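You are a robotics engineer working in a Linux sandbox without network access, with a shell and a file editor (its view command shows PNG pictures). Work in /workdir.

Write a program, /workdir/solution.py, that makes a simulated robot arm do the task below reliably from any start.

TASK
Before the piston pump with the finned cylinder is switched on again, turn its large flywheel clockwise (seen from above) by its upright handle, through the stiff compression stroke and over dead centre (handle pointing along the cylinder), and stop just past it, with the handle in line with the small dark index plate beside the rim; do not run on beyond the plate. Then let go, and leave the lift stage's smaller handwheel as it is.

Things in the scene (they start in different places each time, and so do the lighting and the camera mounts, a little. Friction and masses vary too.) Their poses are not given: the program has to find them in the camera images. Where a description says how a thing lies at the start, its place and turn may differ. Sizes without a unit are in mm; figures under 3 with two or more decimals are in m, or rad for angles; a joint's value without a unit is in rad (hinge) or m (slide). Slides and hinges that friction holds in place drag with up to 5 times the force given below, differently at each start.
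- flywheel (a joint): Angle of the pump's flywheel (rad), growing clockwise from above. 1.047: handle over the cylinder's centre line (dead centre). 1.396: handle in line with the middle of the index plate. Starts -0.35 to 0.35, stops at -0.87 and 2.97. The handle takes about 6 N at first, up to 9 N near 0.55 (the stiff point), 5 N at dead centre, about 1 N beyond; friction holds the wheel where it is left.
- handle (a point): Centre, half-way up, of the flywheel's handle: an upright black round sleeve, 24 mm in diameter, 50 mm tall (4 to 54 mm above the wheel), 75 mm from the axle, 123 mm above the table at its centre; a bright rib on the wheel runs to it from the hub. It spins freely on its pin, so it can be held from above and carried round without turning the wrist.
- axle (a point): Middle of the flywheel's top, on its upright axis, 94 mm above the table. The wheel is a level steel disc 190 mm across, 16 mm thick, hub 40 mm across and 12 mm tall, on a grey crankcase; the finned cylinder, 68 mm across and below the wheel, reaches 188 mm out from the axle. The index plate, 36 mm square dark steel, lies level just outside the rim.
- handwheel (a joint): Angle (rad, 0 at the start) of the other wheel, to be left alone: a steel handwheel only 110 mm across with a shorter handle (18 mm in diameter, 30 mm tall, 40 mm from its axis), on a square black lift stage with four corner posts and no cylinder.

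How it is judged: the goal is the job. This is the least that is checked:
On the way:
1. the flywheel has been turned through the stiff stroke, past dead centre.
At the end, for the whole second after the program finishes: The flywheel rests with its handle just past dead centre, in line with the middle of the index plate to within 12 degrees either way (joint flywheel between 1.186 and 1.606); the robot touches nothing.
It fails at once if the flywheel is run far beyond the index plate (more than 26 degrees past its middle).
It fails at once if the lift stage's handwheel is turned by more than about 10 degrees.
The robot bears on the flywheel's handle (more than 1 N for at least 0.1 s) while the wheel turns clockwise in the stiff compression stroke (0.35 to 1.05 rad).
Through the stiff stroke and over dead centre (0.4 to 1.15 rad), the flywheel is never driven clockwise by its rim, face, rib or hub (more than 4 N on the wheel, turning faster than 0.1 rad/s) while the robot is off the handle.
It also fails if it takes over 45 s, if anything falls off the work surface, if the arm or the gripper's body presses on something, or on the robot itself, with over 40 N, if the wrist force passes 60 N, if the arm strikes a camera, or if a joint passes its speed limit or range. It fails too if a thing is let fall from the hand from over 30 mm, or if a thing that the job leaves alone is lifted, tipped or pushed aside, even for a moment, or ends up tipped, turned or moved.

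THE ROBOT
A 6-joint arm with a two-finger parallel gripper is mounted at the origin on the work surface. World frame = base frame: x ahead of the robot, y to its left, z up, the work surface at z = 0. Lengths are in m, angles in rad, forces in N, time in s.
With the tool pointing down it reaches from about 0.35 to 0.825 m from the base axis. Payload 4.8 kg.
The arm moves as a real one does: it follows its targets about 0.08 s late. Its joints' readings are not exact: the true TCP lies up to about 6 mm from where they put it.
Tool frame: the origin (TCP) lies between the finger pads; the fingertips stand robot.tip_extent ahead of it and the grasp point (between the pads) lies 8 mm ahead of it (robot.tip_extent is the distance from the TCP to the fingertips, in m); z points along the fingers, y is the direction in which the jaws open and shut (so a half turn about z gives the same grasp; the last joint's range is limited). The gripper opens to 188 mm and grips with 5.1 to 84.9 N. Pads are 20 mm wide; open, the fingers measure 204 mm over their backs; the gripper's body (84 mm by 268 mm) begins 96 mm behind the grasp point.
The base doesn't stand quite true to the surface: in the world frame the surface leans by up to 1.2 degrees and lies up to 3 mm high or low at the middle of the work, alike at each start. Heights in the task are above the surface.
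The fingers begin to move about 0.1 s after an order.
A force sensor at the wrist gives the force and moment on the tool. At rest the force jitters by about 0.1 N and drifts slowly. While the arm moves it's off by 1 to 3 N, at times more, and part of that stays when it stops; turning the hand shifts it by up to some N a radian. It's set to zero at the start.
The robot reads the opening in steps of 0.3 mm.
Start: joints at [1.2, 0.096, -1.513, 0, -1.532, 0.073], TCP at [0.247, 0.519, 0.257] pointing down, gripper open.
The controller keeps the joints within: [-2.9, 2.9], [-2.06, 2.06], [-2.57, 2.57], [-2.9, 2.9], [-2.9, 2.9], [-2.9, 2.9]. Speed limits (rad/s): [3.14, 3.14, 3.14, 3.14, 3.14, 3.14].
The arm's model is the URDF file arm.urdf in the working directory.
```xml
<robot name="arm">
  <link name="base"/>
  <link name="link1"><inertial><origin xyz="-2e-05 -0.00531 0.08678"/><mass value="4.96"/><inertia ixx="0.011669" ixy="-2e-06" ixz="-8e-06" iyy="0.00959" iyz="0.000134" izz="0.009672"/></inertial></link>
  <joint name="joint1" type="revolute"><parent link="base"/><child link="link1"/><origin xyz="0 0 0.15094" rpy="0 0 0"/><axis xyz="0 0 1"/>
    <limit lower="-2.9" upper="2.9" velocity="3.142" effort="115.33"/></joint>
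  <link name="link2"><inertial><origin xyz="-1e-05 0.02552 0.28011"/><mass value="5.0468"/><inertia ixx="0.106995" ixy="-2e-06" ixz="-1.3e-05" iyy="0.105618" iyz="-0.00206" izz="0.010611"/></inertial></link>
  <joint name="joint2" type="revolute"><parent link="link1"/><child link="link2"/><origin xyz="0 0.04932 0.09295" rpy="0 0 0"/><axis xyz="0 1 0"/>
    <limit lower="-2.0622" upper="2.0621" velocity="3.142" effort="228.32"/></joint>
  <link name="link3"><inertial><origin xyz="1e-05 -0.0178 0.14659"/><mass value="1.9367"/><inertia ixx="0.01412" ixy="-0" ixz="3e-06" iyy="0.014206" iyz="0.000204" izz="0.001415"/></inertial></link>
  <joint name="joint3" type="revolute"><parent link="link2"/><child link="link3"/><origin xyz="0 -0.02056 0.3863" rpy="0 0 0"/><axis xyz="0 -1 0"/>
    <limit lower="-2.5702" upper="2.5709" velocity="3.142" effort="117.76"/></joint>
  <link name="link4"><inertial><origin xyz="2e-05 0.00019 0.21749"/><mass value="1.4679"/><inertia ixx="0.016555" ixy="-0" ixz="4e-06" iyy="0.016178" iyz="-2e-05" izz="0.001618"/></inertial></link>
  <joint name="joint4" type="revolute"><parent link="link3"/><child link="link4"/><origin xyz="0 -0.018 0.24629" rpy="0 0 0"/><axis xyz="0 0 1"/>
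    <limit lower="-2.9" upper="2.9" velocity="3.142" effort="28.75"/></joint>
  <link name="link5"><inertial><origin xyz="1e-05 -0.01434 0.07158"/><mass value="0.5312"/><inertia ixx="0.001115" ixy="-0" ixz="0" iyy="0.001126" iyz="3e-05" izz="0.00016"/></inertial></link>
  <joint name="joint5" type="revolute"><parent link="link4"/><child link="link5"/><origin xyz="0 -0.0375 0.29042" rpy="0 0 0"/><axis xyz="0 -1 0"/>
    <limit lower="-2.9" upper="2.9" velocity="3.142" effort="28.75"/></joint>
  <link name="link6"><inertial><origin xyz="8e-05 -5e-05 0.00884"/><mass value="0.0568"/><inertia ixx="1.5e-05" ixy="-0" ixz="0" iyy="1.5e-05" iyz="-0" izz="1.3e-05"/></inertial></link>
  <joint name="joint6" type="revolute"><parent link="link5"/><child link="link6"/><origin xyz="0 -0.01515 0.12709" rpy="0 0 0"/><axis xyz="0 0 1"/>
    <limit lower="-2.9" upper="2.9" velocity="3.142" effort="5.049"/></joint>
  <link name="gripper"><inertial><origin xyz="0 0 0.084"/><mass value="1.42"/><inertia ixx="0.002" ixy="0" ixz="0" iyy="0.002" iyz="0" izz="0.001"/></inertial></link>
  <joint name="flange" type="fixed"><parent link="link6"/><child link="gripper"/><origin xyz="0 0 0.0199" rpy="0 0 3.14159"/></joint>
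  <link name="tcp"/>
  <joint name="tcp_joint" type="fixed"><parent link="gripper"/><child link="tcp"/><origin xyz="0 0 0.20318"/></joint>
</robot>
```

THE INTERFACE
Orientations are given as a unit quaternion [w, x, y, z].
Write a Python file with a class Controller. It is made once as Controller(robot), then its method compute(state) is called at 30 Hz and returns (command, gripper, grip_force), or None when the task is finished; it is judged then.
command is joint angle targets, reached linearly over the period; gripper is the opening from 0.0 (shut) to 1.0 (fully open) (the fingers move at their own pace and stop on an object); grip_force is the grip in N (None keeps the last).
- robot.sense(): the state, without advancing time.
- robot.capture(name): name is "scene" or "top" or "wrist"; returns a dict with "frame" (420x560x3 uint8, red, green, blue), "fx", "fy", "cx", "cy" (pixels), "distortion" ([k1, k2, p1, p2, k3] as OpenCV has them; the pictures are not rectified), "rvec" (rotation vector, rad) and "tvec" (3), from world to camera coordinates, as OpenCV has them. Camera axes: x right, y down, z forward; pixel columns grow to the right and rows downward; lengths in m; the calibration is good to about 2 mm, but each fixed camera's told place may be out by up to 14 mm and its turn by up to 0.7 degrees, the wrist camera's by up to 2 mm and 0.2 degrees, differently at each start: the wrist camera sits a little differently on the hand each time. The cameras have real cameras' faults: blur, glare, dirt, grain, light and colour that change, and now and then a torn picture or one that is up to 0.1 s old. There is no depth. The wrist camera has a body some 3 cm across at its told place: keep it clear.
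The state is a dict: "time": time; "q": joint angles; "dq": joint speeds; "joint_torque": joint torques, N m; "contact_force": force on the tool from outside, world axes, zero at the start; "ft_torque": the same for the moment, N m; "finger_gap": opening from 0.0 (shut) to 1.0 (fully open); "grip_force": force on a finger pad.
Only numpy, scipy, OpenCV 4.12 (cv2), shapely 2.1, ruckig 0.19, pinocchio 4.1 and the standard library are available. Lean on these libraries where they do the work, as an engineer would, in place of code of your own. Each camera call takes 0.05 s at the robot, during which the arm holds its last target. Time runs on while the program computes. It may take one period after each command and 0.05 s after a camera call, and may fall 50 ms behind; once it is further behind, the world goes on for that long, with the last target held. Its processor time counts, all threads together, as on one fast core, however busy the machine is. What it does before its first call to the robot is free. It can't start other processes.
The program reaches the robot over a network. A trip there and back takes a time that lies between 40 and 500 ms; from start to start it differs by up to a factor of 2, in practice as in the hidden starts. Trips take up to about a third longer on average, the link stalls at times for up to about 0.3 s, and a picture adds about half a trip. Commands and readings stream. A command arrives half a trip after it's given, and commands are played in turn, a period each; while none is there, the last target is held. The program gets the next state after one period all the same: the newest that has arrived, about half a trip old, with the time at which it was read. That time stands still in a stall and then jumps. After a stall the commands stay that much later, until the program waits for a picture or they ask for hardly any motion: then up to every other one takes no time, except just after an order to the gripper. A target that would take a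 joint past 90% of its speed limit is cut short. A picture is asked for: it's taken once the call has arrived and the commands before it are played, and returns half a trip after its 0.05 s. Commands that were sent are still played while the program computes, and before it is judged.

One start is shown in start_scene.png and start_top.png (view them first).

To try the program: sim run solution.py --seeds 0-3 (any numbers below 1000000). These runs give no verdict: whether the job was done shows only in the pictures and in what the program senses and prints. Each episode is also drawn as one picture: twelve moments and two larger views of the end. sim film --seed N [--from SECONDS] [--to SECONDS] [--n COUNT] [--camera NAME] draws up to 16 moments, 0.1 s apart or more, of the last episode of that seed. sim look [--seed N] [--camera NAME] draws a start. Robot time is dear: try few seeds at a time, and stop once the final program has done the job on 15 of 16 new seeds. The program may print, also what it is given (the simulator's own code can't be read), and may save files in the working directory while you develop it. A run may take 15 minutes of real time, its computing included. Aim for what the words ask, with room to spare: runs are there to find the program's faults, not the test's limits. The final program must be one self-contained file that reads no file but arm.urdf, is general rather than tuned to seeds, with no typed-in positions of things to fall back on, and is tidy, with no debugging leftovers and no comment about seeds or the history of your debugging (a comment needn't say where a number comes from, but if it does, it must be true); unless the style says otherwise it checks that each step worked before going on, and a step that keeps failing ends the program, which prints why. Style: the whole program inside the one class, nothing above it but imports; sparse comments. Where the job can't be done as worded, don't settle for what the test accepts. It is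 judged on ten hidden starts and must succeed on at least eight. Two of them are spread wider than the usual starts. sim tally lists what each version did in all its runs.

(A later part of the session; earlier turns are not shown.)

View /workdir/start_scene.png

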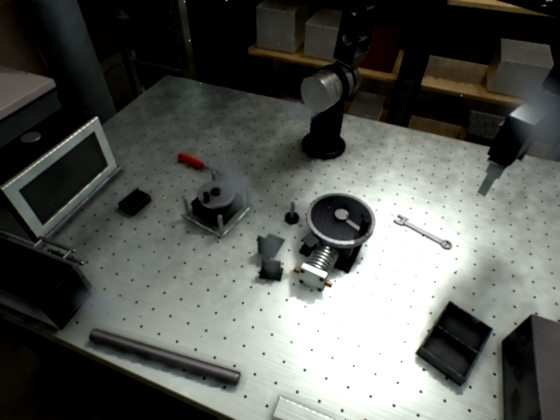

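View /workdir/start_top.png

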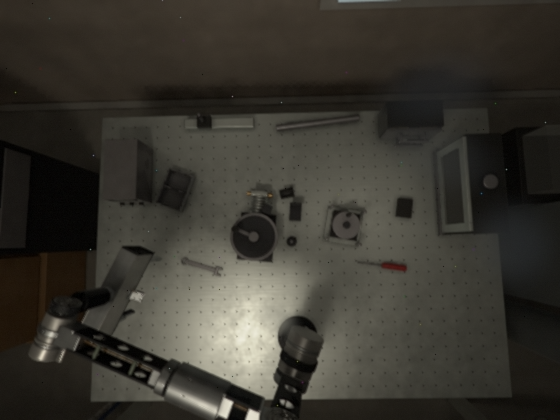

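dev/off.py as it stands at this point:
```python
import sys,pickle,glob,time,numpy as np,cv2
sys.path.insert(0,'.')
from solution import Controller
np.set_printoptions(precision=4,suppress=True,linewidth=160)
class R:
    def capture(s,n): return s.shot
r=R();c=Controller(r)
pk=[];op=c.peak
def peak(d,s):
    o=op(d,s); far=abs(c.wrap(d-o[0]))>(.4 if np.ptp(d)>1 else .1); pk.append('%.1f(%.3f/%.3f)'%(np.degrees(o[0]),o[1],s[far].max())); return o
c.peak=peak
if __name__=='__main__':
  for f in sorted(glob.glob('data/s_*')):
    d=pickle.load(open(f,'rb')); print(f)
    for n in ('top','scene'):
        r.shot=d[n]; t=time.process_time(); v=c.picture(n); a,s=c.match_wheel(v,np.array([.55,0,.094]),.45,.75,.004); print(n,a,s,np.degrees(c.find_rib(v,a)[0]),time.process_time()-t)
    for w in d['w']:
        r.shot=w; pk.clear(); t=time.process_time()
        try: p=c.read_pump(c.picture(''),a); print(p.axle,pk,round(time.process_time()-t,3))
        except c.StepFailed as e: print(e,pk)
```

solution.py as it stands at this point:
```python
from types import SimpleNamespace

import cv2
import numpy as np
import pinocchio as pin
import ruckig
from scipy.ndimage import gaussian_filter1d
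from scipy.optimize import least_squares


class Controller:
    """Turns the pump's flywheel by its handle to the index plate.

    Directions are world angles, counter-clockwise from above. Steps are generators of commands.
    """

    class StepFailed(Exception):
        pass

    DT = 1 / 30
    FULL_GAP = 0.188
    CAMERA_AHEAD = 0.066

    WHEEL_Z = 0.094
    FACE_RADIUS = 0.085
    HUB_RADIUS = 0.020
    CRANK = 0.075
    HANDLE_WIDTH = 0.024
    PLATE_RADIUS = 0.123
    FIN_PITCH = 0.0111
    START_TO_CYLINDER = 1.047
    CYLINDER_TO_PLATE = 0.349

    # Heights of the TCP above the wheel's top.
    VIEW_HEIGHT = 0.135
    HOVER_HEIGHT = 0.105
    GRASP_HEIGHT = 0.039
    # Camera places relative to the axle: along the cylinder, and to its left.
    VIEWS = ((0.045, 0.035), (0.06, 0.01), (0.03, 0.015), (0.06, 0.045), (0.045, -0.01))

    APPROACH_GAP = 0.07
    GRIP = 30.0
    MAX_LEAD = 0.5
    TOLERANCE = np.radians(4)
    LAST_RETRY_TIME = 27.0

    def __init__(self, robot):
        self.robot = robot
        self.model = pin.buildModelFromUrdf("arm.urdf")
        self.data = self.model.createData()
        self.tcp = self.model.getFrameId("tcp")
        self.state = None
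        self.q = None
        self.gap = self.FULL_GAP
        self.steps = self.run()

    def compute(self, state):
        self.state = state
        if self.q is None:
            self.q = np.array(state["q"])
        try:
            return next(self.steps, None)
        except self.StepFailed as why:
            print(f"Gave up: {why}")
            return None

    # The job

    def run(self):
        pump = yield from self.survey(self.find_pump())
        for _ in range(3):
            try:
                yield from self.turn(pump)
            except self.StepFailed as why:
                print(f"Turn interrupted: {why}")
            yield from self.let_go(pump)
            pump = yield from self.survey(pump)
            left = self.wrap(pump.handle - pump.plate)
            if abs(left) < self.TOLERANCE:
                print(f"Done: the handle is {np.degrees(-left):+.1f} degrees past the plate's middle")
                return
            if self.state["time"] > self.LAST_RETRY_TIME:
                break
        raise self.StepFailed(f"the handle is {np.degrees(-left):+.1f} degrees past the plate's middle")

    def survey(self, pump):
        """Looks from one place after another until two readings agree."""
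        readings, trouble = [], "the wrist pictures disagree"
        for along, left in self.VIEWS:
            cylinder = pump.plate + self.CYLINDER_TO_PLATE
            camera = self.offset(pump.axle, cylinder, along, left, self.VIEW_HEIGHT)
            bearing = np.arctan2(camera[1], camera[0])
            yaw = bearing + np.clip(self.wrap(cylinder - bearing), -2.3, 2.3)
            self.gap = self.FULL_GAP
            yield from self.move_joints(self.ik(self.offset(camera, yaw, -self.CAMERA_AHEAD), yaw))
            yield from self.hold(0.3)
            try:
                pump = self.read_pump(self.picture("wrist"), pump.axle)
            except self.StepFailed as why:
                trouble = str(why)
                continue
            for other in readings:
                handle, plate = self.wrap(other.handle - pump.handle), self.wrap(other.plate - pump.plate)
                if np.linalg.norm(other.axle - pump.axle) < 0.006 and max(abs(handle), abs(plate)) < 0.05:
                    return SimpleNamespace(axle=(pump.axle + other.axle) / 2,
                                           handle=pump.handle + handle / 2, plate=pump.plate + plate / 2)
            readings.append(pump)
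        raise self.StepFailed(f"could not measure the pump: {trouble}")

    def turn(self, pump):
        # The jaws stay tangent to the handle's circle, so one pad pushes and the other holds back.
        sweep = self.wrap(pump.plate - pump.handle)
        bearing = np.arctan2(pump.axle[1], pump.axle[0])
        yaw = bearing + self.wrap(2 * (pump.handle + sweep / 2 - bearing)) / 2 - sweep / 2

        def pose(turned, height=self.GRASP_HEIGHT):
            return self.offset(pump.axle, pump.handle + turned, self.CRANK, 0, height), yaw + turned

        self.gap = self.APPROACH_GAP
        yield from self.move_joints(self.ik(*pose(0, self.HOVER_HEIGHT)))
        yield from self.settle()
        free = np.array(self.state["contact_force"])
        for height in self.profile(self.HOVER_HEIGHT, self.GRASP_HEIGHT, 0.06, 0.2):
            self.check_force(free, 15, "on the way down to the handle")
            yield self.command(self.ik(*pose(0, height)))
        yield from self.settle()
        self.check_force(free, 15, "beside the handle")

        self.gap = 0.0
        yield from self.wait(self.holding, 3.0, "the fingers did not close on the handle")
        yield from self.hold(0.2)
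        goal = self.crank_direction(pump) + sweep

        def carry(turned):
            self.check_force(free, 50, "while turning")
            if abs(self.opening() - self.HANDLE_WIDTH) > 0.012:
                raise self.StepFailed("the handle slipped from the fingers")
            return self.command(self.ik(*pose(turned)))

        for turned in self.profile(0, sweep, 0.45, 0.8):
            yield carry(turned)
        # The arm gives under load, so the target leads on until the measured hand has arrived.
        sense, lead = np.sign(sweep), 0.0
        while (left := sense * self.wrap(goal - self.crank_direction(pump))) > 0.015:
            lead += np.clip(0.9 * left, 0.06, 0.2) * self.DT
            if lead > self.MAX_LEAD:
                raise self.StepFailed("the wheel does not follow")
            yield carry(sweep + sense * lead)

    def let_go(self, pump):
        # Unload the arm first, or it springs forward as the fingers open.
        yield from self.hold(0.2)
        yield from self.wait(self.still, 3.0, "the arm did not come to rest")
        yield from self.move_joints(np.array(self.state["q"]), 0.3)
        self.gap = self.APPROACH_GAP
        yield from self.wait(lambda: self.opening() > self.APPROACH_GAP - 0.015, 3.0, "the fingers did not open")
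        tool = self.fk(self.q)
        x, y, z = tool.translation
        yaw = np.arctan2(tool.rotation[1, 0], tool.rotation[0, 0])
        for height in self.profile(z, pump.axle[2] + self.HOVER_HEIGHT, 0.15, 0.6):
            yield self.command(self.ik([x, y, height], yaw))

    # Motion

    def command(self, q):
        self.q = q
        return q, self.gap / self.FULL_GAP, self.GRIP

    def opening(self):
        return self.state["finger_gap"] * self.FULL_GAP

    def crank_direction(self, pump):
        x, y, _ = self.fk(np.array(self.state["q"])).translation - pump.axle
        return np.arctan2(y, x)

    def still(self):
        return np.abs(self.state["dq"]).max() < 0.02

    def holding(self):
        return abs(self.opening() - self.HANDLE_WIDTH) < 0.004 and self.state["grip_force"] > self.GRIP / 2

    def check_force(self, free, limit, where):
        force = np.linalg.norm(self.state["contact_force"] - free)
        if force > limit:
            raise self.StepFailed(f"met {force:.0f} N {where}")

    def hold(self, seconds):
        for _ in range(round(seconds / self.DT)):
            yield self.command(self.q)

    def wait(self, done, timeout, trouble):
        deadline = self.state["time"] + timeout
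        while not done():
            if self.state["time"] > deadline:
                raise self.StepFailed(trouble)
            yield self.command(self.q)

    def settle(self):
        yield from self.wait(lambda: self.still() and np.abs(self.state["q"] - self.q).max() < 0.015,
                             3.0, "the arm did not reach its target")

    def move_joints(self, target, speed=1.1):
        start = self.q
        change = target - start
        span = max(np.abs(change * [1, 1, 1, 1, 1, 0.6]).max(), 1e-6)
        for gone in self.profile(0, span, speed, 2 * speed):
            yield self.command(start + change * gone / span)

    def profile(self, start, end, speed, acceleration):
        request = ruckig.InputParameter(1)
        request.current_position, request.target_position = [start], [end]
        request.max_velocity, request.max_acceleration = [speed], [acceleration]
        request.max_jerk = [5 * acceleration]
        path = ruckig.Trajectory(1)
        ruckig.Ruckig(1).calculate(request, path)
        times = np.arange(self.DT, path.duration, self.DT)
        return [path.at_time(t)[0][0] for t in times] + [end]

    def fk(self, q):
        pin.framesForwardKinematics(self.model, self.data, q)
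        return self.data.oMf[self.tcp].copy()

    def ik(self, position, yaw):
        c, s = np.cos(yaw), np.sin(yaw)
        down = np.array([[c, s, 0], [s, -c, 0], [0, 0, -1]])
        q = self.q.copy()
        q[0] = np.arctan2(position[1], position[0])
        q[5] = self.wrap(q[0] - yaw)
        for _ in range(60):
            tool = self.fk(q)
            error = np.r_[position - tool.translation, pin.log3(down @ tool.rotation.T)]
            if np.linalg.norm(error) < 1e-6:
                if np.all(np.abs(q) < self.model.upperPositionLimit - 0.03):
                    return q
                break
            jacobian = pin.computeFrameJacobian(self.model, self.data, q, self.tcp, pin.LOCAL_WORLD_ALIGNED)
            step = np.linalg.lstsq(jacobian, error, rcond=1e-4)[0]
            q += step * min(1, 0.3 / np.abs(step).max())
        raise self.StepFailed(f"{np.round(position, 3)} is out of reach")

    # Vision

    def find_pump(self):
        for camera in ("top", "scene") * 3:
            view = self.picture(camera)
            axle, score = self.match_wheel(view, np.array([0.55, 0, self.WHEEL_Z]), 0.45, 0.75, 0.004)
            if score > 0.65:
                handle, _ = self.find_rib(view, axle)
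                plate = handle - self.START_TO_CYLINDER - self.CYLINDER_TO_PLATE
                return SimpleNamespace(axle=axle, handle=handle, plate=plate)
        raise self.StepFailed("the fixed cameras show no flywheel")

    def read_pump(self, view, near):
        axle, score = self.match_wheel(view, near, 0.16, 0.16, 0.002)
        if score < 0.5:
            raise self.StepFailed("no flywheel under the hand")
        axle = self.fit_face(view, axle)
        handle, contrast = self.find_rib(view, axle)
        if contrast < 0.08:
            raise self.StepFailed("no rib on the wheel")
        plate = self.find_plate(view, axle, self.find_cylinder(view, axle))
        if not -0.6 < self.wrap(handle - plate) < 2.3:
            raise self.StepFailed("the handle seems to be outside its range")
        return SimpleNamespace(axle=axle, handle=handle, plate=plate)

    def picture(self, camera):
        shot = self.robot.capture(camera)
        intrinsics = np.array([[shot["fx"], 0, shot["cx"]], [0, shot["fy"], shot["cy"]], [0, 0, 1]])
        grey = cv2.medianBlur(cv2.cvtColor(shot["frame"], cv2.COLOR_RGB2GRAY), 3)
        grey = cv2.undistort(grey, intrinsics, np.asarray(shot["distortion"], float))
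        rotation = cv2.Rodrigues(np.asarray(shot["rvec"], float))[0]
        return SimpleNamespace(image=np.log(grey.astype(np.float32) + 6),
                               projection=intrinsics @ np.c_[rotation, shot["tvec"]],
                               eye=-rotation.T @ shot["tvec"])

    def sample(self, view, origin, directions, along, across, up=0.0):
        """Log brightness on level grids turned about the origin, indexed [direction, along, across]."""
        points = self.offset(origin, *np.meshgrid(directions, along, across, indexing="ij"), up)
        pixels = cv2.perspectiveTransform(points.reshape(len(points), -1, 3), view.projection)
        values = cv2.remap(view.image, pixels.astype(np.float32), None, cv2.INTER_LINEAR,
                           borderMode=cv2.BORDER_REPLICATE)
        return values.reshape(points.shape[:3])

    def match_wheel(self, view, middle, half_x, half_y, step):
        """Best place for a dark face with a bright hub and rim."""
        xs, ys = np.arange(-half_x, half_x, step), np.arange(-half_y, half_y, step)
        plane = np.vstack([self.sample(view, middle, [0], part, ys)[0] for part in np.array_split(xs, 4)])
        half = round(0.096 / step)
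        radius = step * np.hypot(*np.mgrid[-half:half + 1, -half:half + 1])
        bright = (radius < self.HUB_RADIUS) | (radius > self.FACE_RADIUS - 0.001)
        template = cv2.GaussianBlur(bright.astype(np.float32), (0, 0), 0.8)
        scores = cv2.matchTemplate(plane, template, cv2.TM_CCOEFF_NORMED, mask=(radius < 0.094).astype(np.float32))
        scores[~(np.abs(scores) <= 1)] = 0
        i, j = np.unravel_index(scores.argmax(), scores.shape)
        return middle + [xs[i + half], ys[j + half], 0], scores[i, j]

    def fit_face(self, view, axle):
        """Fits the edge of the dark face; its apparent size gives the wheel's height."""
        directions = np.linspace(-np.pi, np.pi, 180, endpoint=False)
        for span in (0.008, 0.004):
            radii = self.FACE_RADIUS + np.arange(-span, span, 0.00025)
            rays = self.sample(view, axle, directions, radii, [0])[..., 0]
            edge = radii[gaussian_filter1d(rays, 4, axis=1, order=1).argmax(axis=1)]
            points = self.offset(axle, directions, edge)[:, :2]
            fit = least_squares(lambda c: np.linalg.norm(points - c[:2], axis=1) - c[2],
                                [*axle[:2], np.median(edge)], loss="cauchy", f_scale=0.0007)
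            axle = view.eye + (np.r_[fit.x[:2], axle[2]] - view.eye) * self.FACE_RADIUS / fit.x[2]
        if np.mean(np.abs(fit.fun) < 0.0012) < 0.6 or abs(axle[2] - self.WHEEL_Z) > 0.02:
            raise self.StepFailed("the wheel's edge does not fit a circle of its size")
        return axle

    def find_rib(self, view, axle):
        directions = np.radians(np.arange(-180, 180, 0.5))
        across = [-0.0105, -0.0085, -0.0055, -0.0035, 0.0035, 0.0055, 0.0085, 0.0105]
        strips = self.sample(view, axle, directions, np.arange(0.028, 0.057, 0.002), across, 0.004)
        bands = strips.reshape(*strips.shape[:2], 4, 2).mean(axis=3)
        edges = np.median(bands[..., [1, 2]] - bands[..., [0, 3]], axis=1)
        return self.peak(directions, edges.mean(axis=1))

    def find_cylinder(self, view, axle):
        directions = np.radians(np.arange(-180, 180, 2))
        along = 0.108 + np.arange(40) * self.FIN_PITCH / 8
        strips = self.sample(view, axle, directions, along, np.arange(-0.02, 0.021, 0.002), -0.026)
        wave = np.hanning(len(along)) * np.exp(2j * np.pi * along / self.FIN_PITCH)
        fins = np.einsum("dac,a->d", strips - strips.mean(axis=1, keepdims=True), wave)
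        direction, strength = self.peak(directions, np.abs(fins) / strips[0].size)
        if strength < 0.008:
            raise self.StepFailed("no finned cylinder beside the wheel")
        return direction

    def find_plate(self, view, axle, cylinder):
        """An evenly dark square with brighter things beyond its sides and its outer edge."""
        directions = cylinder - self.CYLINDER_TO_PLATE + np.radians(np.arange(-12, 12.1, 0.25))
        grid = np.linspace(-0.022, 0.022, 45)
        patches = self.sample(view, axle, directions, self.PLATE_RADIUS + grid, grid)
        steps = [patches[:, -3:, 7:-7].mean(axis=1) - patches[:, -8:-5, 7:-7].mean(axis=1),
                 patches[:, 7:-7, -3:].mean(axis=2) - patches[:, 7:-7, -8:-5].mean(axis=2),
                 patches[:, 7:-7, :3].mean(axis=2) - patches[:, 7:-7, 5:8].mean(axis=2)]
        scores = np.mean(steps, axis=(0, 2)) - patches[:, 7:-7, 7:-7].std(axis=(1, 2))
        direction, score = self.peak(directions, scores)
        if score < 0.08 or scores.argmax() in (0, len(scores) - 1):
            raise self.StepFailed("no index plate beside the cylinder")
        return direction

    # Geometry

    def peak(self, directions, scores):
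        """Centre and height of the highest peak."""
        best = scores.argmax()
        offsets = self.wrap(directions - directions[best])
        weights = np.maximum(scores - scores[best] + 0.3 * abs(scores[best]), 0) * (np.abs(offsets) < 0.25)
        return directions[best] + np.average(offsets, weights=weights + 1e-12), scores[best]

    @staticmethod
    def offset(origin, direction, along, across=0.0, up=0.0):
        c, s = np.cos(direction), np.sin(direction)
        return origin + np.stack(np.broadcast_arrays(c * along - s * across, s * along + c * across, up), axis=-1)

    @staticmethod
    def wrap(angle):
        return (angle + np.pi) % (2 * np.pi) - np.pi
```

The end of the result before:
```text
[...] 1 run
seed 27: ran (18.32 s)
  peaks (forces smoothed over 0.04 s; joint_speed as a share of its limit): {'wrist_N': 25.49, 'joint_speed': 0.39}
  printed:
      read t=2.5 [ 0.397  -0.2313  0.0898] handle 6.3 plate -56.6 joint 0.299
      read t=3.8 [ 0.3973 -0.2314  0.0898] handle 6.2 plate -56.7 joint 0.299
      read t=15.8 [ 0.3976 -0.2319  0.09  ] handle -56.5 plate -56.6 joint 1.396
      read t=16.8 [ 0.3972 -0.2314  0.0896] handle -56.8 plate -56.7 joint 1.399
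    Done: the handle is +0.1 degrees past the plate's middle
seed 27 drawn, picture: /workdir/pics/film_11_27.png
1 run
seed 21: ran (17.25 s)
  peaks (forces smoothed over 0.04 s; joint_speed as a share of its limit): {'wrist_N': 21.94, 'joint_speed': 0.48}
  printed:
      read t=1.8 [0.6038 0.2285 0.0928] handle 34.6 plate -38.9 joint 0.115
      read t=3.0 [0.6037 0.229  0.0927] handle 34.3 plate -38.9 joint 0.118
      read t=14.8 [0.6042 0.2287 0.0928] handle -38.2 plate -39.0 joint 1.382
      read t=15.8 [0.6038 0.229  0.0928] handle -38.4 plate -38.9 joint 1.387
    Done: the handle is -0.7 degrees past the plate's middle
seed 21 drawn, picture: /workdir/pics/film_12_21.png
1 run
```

```bash
cd /workdir; cat > dev/stress.py <<'E'
import sys;sys.path.insert(0,'dev')
from off import *
rng=np.random.default_rng(0)
def deg(f,k):
    f=f.astype('f4')
    if k=='dark': f=f*.3+rng.normal(0,3,f.shape)
    if k=='blur': f=cv2.GaussianBlur(f,(0,0),1.8)
    if k=='veil': f=f*.6+90+rng.normal(0,3,f.shape)
    if k=='bright': f=f*2.5
    if k=='tear': y=rng.integers(60,240); f[y:]=np.roll(f[y:],rng.integers(4,20),1)
    if k=='dirt':
        Y,X=np.mgrid[:420,:560]; m=np.exp(-((X-rng.uniform(240,350))**2+(Y-rng.uniform(60,220))**2)/2/20**2)[...,None]
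        f=f*(1-.7*m)*(1-m)+cv2.GaussianBlur(f,(0,0),5)*m*.5
    return f.clip(0,255).astype('u1')
S=[]
for f in sorted(glob.glob('data/r_*'))[2:]:
    d=pickle.load(open(f,'rb'))
    for n,t,s in d['shots']:
        if n=='wrist':
            r.shot=s; pk.clear(); v=c.picture(''); near=d['reads'][0]['axle']*[1,1,0]+[.01,-.015,.094]
            try: p=c.read_pump(v,near)
            except c.StepFailed as e: print('FAIL',e); continue
            print('%.2f'%c.match_wheel(v,near,.16,.16,.002)[1],pk, s['frame'].mean().round()); S.append((s,near,p))
for k in ('dark','blur','veil','bright','tear','dirt'):
    E=[];F={}
    for s,near,p in S:
        r.shot=dict(s,frame=deg(s['frame'],k))
        try: q=c.read_pump(c.picture(''),near); E.append([np.linalg.norm((q.axle-p.axle)[:2])*1e3,abs(q.axle-p.axle)[2]*1e3,abs(np.degrees(q.handle-p.handle)),abs(np.degrees(q.plate-p.plate))])
        except c.StepFailed as e: F[str(e)]=F.get(str(e),0)+1
    print(k,len(E),np.max(E,0) if E else None,F)
g=pickle.load(open(glob.glob('data/g_*')[0],'rb'))
sc=[]
for i in range(37):
    r.shot=dict(g['top'],frame=cv2.imread(f'data/top/{i}.png')[...,::-1].copy()); v=c.picture(''); a,s=c.match_wheel(v,np.array([.55,0,.094]),.45,.75,.004); h,k=c.find_rib(v,a); sc.append('%.2f/%.0f/%.2f'%(s,np.degrees(h),k))
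print(sc)
E
python3 dev/stress.py
python3 -c "
import pickle,cv2,numpy as np
d=pickle.load(open('data/s_0.606_-0.312.pkl','rb'))
def rect(c,z):
    X,Y=np.meshgrid(np.arange(1.05,.35,-.002),np.arange(-.2,-.9,-.002),indexing='ij');P=np.stack([X,Y,0*X+z],-1).reshape(-1,3)
    K=np.array([[c['fx'],0,c['cx']],[0,c['fy'],c['cy']],[0,0,1]]);uv=cv2.projectPoints(P,c['rvec'],c['tvec'],K,c['distortion'])[0].reshape(*X.shape,2).astype('f4')
    return (255*(cv2.remap(c['frame'],uv[...,0],uv[...,1],1)/255)**.5).astype('u1')
cv2.imwrite('/tmp/z.png',np.vstack([np.hstack([rect(c,z) for z in (0.05,.1,.15,.2,.25)]) for c in (d['top'],d['scene'],d['w'][2])]))"
```

View /tmp/z.png

```text
0.87 ['35.3(0.486/0.027)', '-15.7(0.054/0.022)', '-38.6(0.460/-0.033)'] 88.0
0.80 ['35.4(0.540/0.017)', '-16.0(0.050/0.023)', '-38.7(0.390/0.006)'] 88.0
0.84 ['-40.2(0.597/0.015)', '-14.5(0.048/0.013)', '-38.6(0.464/-0.015)'] 88.0
0.78 ['-40.2(0.537/0.020)', '-16.3(0.049/0.023)', '-38.7(0.392/0.009)'] 89.0
0.84 ['87.2(0.850/0.076)', '14.2(0.093/0.010)', '-8.4(0.501/-0.007)'] 69.0
0.81 ['87.0(0.814/0.058)', '12.7(0.102/0.035)', '-8.6(0.427/0.014)'] 68.0
0.81 ['-8.2(0.804/0.017)', '14.0(0.099/0.023)', '-8.5(0.503/-0.018)'] 71.0
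0.78 ['-8.6(0.800/0.020)', '12.7(0.103/0.037)', '-8.6(0.415/-0.005)'] 71.0
0.83 ['75.9(0.419/0.018)', '2.3(0.065/0.015)', '-19.6(0.585/-0.030)'] 97.0
0.80 ['76.0(0.570/0.040)', '1.4(0.075/0.027)', '-19.6(0.488/0.019)'] 95.0
0.75 ['-20.3(0.629/0.036)', '2.2(0.064/0.017)', '-19.6(0.632/-0.027)'] 104.0
0.79 ['-20.5(0.589/0.053)', '1.7(0.074/0.026)', '-19.7(0.493/0.017)'] 104.0
0.64 ['15.1(0.639/0.024)', '-25.2(0.053/0.018)', '-48.3(0.466/0.082)'] 49.0
0.56 ['15.0(0.596/0.033)', '-26.5(0.050/0.041)', '-48.2(0.393/0.174)'] 46.0
0.56 ['-47.3(0.714/0.029)', '-24.9(0.054/0.021)', '-48.3(0.439/0.134)'] 45.0
0.67 ['-47.3(0.621/0.021)', '-26.9(0.052/0.037)', '-48.1(0.391/0.176)'] 47.0
0.93 ['6.2(0.517/0.047)', '-34.9(0.100/0.029)', '-56.6(0.403/-0.013)'] 98.0
0.93 ['6.2(0.555/0.037)', '-35.2(0.104/0.027)', '-56.7(0.370/-0.036)'] 117.0
0.87 ['-56.5(0.810/0.024)', '-34.2(0.101/0.018)', '-56.6(0.468/-0.011)'] 121.0
0.88 ['-56.8(0.805/0.014)', '-35.1(0.105/0.028)', '-56.7(0.372/-0.019)'] 122.0
0.85 ['34.6(0.679/0.182)', '-17.5(0.073/0.024)', '-38.9(0.385/-0.021)'] 50.0
0.85 ['34.3(0.693/0.131)', '-17.9(0.069/0.026)', '-38.9(0.219/-0.043)'] 47.0
0.78 ['-38.2(0.729/0.035)', '-17.2(0.080/0.024)', '-39.0(0.351/-0.014)'] 46.0
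0.79 ['-38.4(0.751/0.022)', '-18.4(0.070/0.026)', '-38.9(0.214/-0.078)'] 48.0
dark 24 [0.1398 0.2107 0.2434 0.1411] {}
blur 24 [0.3847 2.0727 0.3701 0.3097] {}
veil 21 [0.1347 0.5317 0.3087 0.0898] {'no index plate beside the cylinder': 3}
bright 23 [0.3218 2.0139 0.3636 0.0937] {'no flywheel under the hand': 1}
tear 18 [26.0296  1.7042 15.5518  7.91  ] {'no index plate beside the cylinder': 4, 'no flywheel under the hand': 1, "the wheel's edge does not fit a circle of its size": 1}
dirt 22 [0.1018 0.1346 0.2506 0.1647] {'no index plate beside the cylinder': 2}
['0.88/64/0.42', '0.91/107/0.29', '0.84/36/0.48', '0.91/87/0.41', '0.88/18/0.40', '0.89/45/0.43', '0.89/74/0.46', '0.92/34/0.38', '0.90/67/0.53', '0.88/76/0.39', '0.89/27/0.40', '0.86/19/0.31', '0.84/53/0.42', '0.89/50/0.38', '0.78/63/0.33', '0.87/20/0.45', '0.81/53/0.39', '0.88/84/0.33', '0.91/50/0.44', '0.72/14/0.39', '0.82/67/0.41', '0.79/30/0.30', '0.88/65/0.39', '0.86/63/0.41', '0.89/38/0.55', '0.86/45/0.40', '0.89/67/0.35', '0.89/3/0.38', '0.86/36/0.48', '0.82/53/0.22', '0.90/72/0.49', '0.85/56/0.41', '0.85/58/0.31', '0.84/37/0.38', '0.83/27/0.41', '0.90/50/0.37', '0.87/65/0.38']
```

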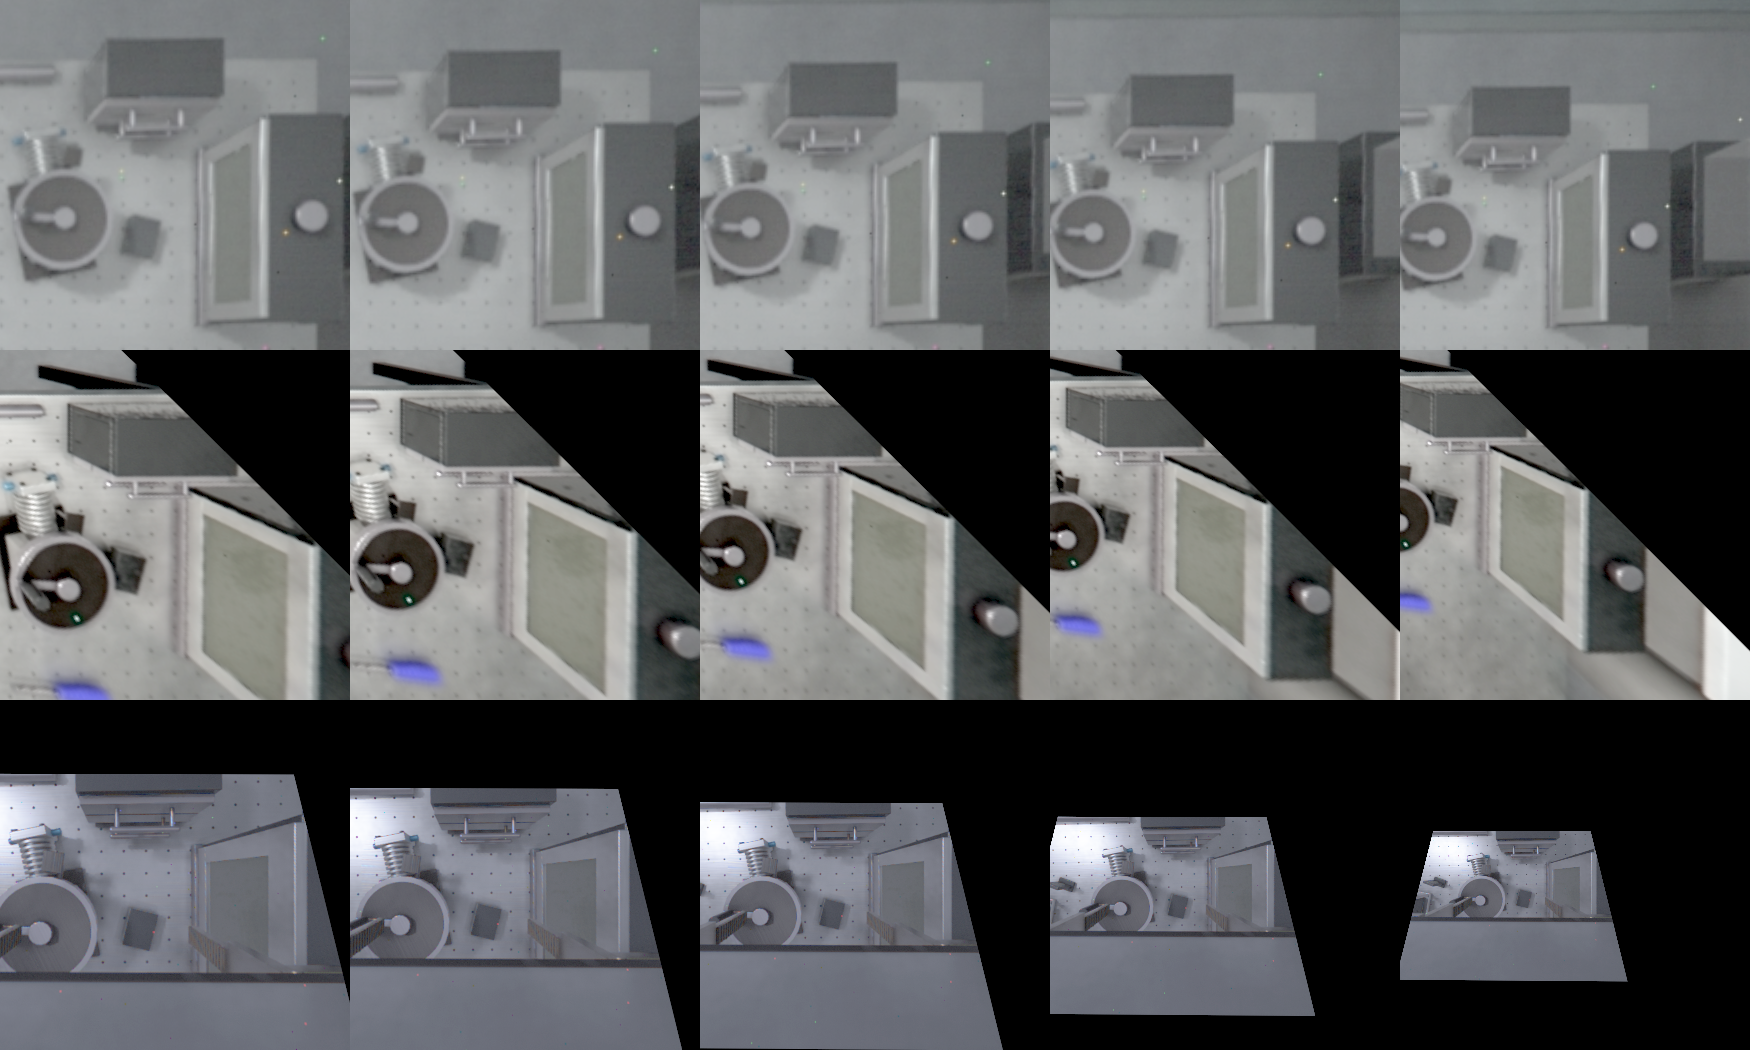

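```bash
cd /workdir; python3 -c "
import pickle,glob,cv2,numpy as np
F=sorted(glob.glob('data/r_*'))
rows=[]
for f in (F[5],F[7]):
    d=pickle.load(open(f,'rb'));rows.append(np.hstack([(255*(s['frame'][:300,130:450,::-1]/255)**.6).astype('u1') for n,t,s in d['shots'] if n=='wrist']))
cv2.imwrite('/tmp/z.png',cv2.resize(np.vstack(rows),None,fx=1.5,fy=1.5))"
```

View /tmp/z.png

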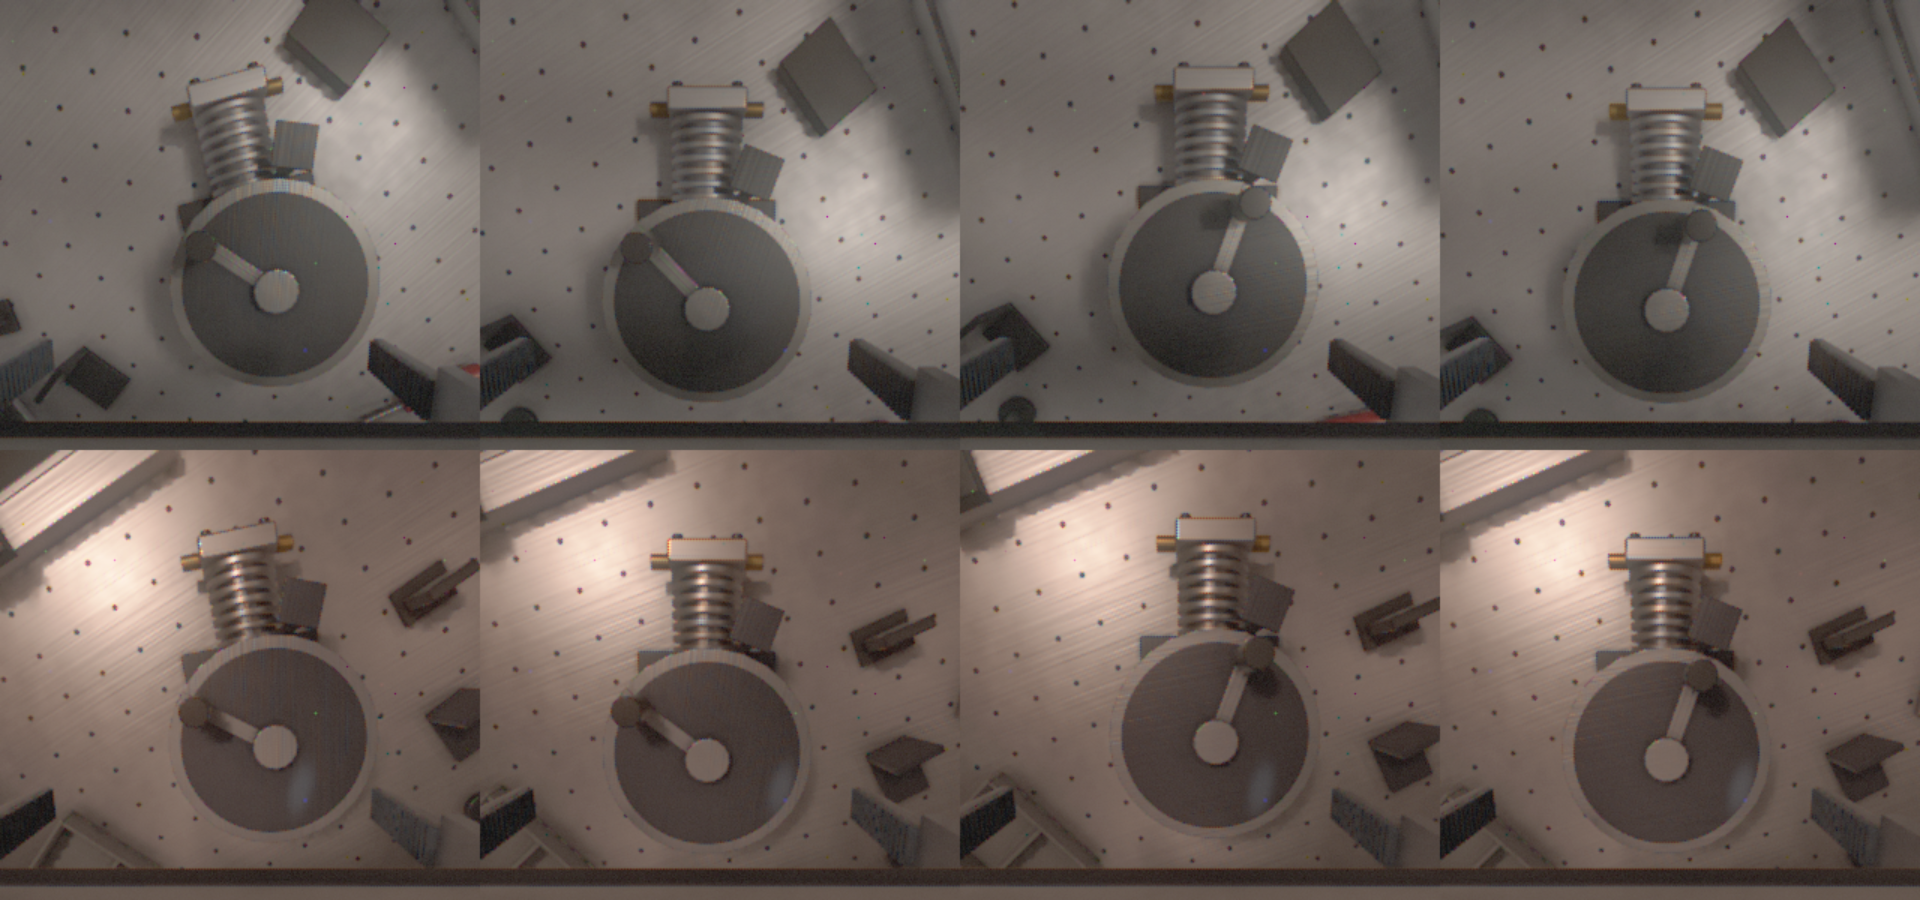

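```bash
cd /workdir; python3 - <<'E'
s=open('solution.py').read()
def rep(a,b):
    global s
    assert s.count(a)==1,a
    s=s.replace(a,b)
a=s.index('        plane = np.vstack'); b=s.index('        scores[~')
s=s[:a]+'''        plane = self.sample(view, middle, [0], xs, ys)[0]
        plane -= cv2.GaussianBlur(plane, (0, 0), 0.012 / step)
        half = round(0.096 / step)
        radius = step * np.hypot(*np.mgrid[-half:half + 1, -half:half + 1])
        bright = ((radius < self.HUB_RADIUS) | (radius > self.FACE_RADIUS - 0.001)).astype(np.float32)
        template = cv2.GaussianBlur(bright, (0, 0), 0.8) - cv2.GaussianBlur(bright, (0, 0), 0.012 / step)
        scores = cv2.matchTemplate(plane, template, cv2.TM_CCOEFF_NORMED, mask=(radius < 0.094).astype(np.float32))
'''+s[b:]
rep('pixels = cv2.perspectiveTransform(points.reshape(len(points), -1, 3), view.projection)','pixels = cv2.perspectiveTransform(points.reshape(-1, len(across), 3), view.projection)')
rep('self.read_pump(self.picture("wrist"), pump.axle)','self.read_pump(self.picture("wrist"), pump)')
rep('''    def read_pump(self, view, near):
        axle, score = self.match_wheel(view, near, 0.16, 0.16, 0.002)
        if score < 0.5:''','''    def read_pump(self, view, guess):
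        axle, score = self.match_wheel(view, guess.axle, 0.16, 0.16, 0.002)
        if score < 0.4:''')
rep('''        plate = self.find_plate(view, axle, self.find_cylinder(view, axle))
''','''        cylinder = self.find_cylinder(view, axle, guess.plate + self.CYLINDER_TO_PLATE)
        plate = self.find_plate(view, axle, cylinder)
''')
rep('''    def find_cylinder(self, view, axle):
        directions = np.radians(np.arange(-180, 180, 2))''','''    def find_cylinder(self, view, axle, guess):
        directions = guess + np.radians(np.arange(-64, 65, 2))''')
rep('''            if score > 0.65:
                handle, _ = self.find_rib(view, axle)
''','''            handle, contrast = self.find_rib(view, axle)
            if score > 0.62 and contrast > 0.1:
''')
rep('((0.045, 0.035), (0.06, 0.01), (0.03, 0.015), (0.06, 0.045), (0.045, -0.01))','((0.04, 0.04), (0.06, 0.025), (0.025, 0.02), (0.065, 0.05), (0.045, 0.0))')
rep('if score < 0.08 or','if score < 0.06 or')
open('solution.py','w').write(s)
t=open('dev/stress.py').read()
t=t.replace("near=d['reads'][0]['axle']*[1,1,0]+[.01,-.015,.094]","near=NS(axle=d['reads'][0]['axle']*[1,1,0]+[.01,-.015,.094],plate=d['reads'][0]['plate']+rng.uniform(-.6,.6))").replace("c.match_wheel(v,near,","c.match_wheel(v,near.axle,").replace("rng=np","from types import SimpleNamespace as NS\nrng=np")
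t=t[:t.index("g=pickle")]+'''g=pickle.load(open(glob.glob('data/g_*')[0],'rb'))
mt=cv2.matchTemplate;last=[]
def spy(*a,**k):
    o=mt(*a,**k); last[:]=[o]; return o
cv2.matchTemplate=spy
def one(shot):
    r.shot=shot; v=c.picture(''); a,s=c.match_wheel(v,np.array([.55,0,.094]),.45,.75,.004); h,k=c.find_rib(v,a)
    o=last[0]; i,j=np.unravel_index(o.argmax(),o.shape); o[max(0,i-12):i+12,max(0,j-12):j+12]=0
    return '%.2f(%.2f)/%.0f/%.2f'%(s,o.max(),np.degrees(h),k)
print([one(dict(g['top'],frame=cv2.imread(f'data/top/{i}.png')[...,::-1].copy())) for i in range(37)])
print([one(pickle.load(open(f,'rb'))['scene']) for f in glob.glob('data/[sg]_*')])
'''
open('dev/stress.py','w').write(t)
E
python3 dev/stress.py
```

```text
0.84 ['35.3(0.486/0.027)', '-15.6(0.054/0.009)', '-38.6(0.461/-0.033)'] 88.0
0.80 ['35.4(0.541/0.017)', '-16.0(0.050/0.007)', '-38.7(0.390/0.006)'] 88.0
0.81 ['-40.2(0.597/0.015)', '-14.6(0.048/0.007)', '-38.6(0.465/-0.015)'] 88.0
0.83 ['-40.2(0.537/0.020)', '-16.3(0.049/0.007)', '-38.7(0.392/0.009)'] 89.0
0.74 ['87.2(0.850/0.076)', '14.3(0.093/0.005)', '-8.4(0.501/-0.007)'] 69.0
0.72 ['87.0(0.814/0.058)', '12.7(0.102/0.006)', '-8.6(0.427/0.014)'] 68.0
0.76 ['-8.2(0.804/0.017)', '14.0(0.099/0.006)', '-8.5(0.503/-0.018)'] 71.0
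0.76 ['-8.6(0.800/0.020)', '12.6(0.102/0.007)', '-8.6(0.416/-0.003)'] 71.0
0.81 ['75.9(0.419/0.018)', '2.2(0.065/0.007)', '-19.6(0.586/-0.030)'] 97.0
0.78 ['76.0(0.570/0.039)', '1.4(0.074/0.009)', '-19.6(0.487/0.019)'] 95.0
0.80 ['-20.3(0.629/0.036)', '2.2(0.064/0.008)', '-19.6(0.632/-0.027)'] 104.0
0.80 ['-20.5(0.589/0.053)', '1.7(0.075/0.009)', '-19.7(0.492/0.017)'] 104.0
0.75 ['15.1(0.637/0.024)', '-25.2(0.053/0.009)', '-48.3(0.467/0.082)'] 49.0
0.74 ['15.0(0.595/0.033)', '-26.5(0.050/0.010)', '-48.2(0.393/0.174)'] 46.0
0.74 ['-47.3(0.714/0.029)', '-24.9(0.053/0.009)', '-48.3(0.439/0.134)'] 45.0
0.77 ['-47.3(0.621/0.021)', '-26.9(0.053/0.010)', '-48.1(0.392/0.170)'] 47.0
0.85 ['6.2(0.517/0.046)', '-34.9(0.101/0.006)', '-56.6(0.403/-0.013)'] 98.0
0.84 ['6.2(0.555/0.037)', '-35.2(0.104/0.006)', '-56.7(0.370/-0.038)'] 117.0
0.81 ['-56.5(0.810/0.024)', '-34.3(0.100/0.006)', '-56.6(0.469/-0.011)'] 121.0
0.82 ['-56.8(0.805/0.014)', '-35.1(0.105/0.006)', '-56.7(0.372/-0.018)'] 122.0
0.78 ['34.6(0.679/0.182)', '-17.5(0.073/0.007)', '-38.9(0.385/-0.021)'] 50.0
0.75 ['34.3(0.693/0.131)', '-17.9(0.069/0.009)', '-38.9(0.220/-0.044)'] 47.0
0.76 ['-38.2(0.729/0.035)', '-17.1(0.079/0.006)', '-39.0(0.350/-0.014)'] 46.0
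0.76 ['-38.4(0.751/0.022)', '-18.5(0.071/0.009)', '-39.0(0.213/-0.077)'] 48.0
dark 24 [0.1803 0.3334 0.2873 0.2058] {}
blur 24 [0.3947 2.0638 0.3701 0.3208] {}
veil 22 [0.1328 0.6156 0.1903 0.0935] {'no index plate beside the cylinder': 2}
bright 24 [0.3159 2.0011 0.3565 0.103 ] {}
tear 19 [25.1299  2.8044  4.4025 11.5608] {'no index plate beside the cylinder': 5}
dirt 24 [0.1026 0.168  0.5634 0.3103] {}
['0.71(0.32)/64/0.42', '0.73(0.29)/106/0.29', '0.70(0.31)/32/0.48', '0.80(0.30)/87/0.41', '0.69(0.31)/18/0.40', '0.74(0.32)/45/0.43', '0.73(0.29)/74/0.46', '0.81(0.37)/34/0.38', '0.74(0.32)/67/0.53', '0.69(0.28)/76/0.39', '0.72(0.29)/27/0.40', '0.65(0.30)/19/0.31', '0.76(0.47)/56/0.41', '0.73(0.35)/46/0.38', '0.81(0.36)/63/0.33', '0.71(0.39)/20/0.45', '0.76(0.36)/53/0.39', '0.77(0.29)/78/0.33', '0.76(0.29)/50/0.44', '0.69(0.41)/14/0.39', '0.70(0.30)/67/0.41', '0.77(0.37)/34/0.32', '0.80(0.34)/70/0.38', '0.69(0.41)/63/0.41', '0.72(0.32)/38/0.55', '0.68(0.30)/49/0.40', '0.74(0.32)/67/0.35', '0.72(0.37)/3/0.38', '0.66(0.32)/36/0.48', '0.74(0.32)/53/0.22', '0.79(0.40)/74/0.49', '0.65(0.31)/56/0.41', '0.80(0.34)/58/0.31', '0.79(0.35)/37/0.38', '0.69(0.30)/27/0.41', '0.83(0.33)/50/0.37', '0.78(0.37)/65/0.38']
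['0.65(0.37)/100/0.93', '0.71(0.37)/36/1.51', '0.67(0.41)/84/1.28', '0.68(0.38)/32/1.06']
```

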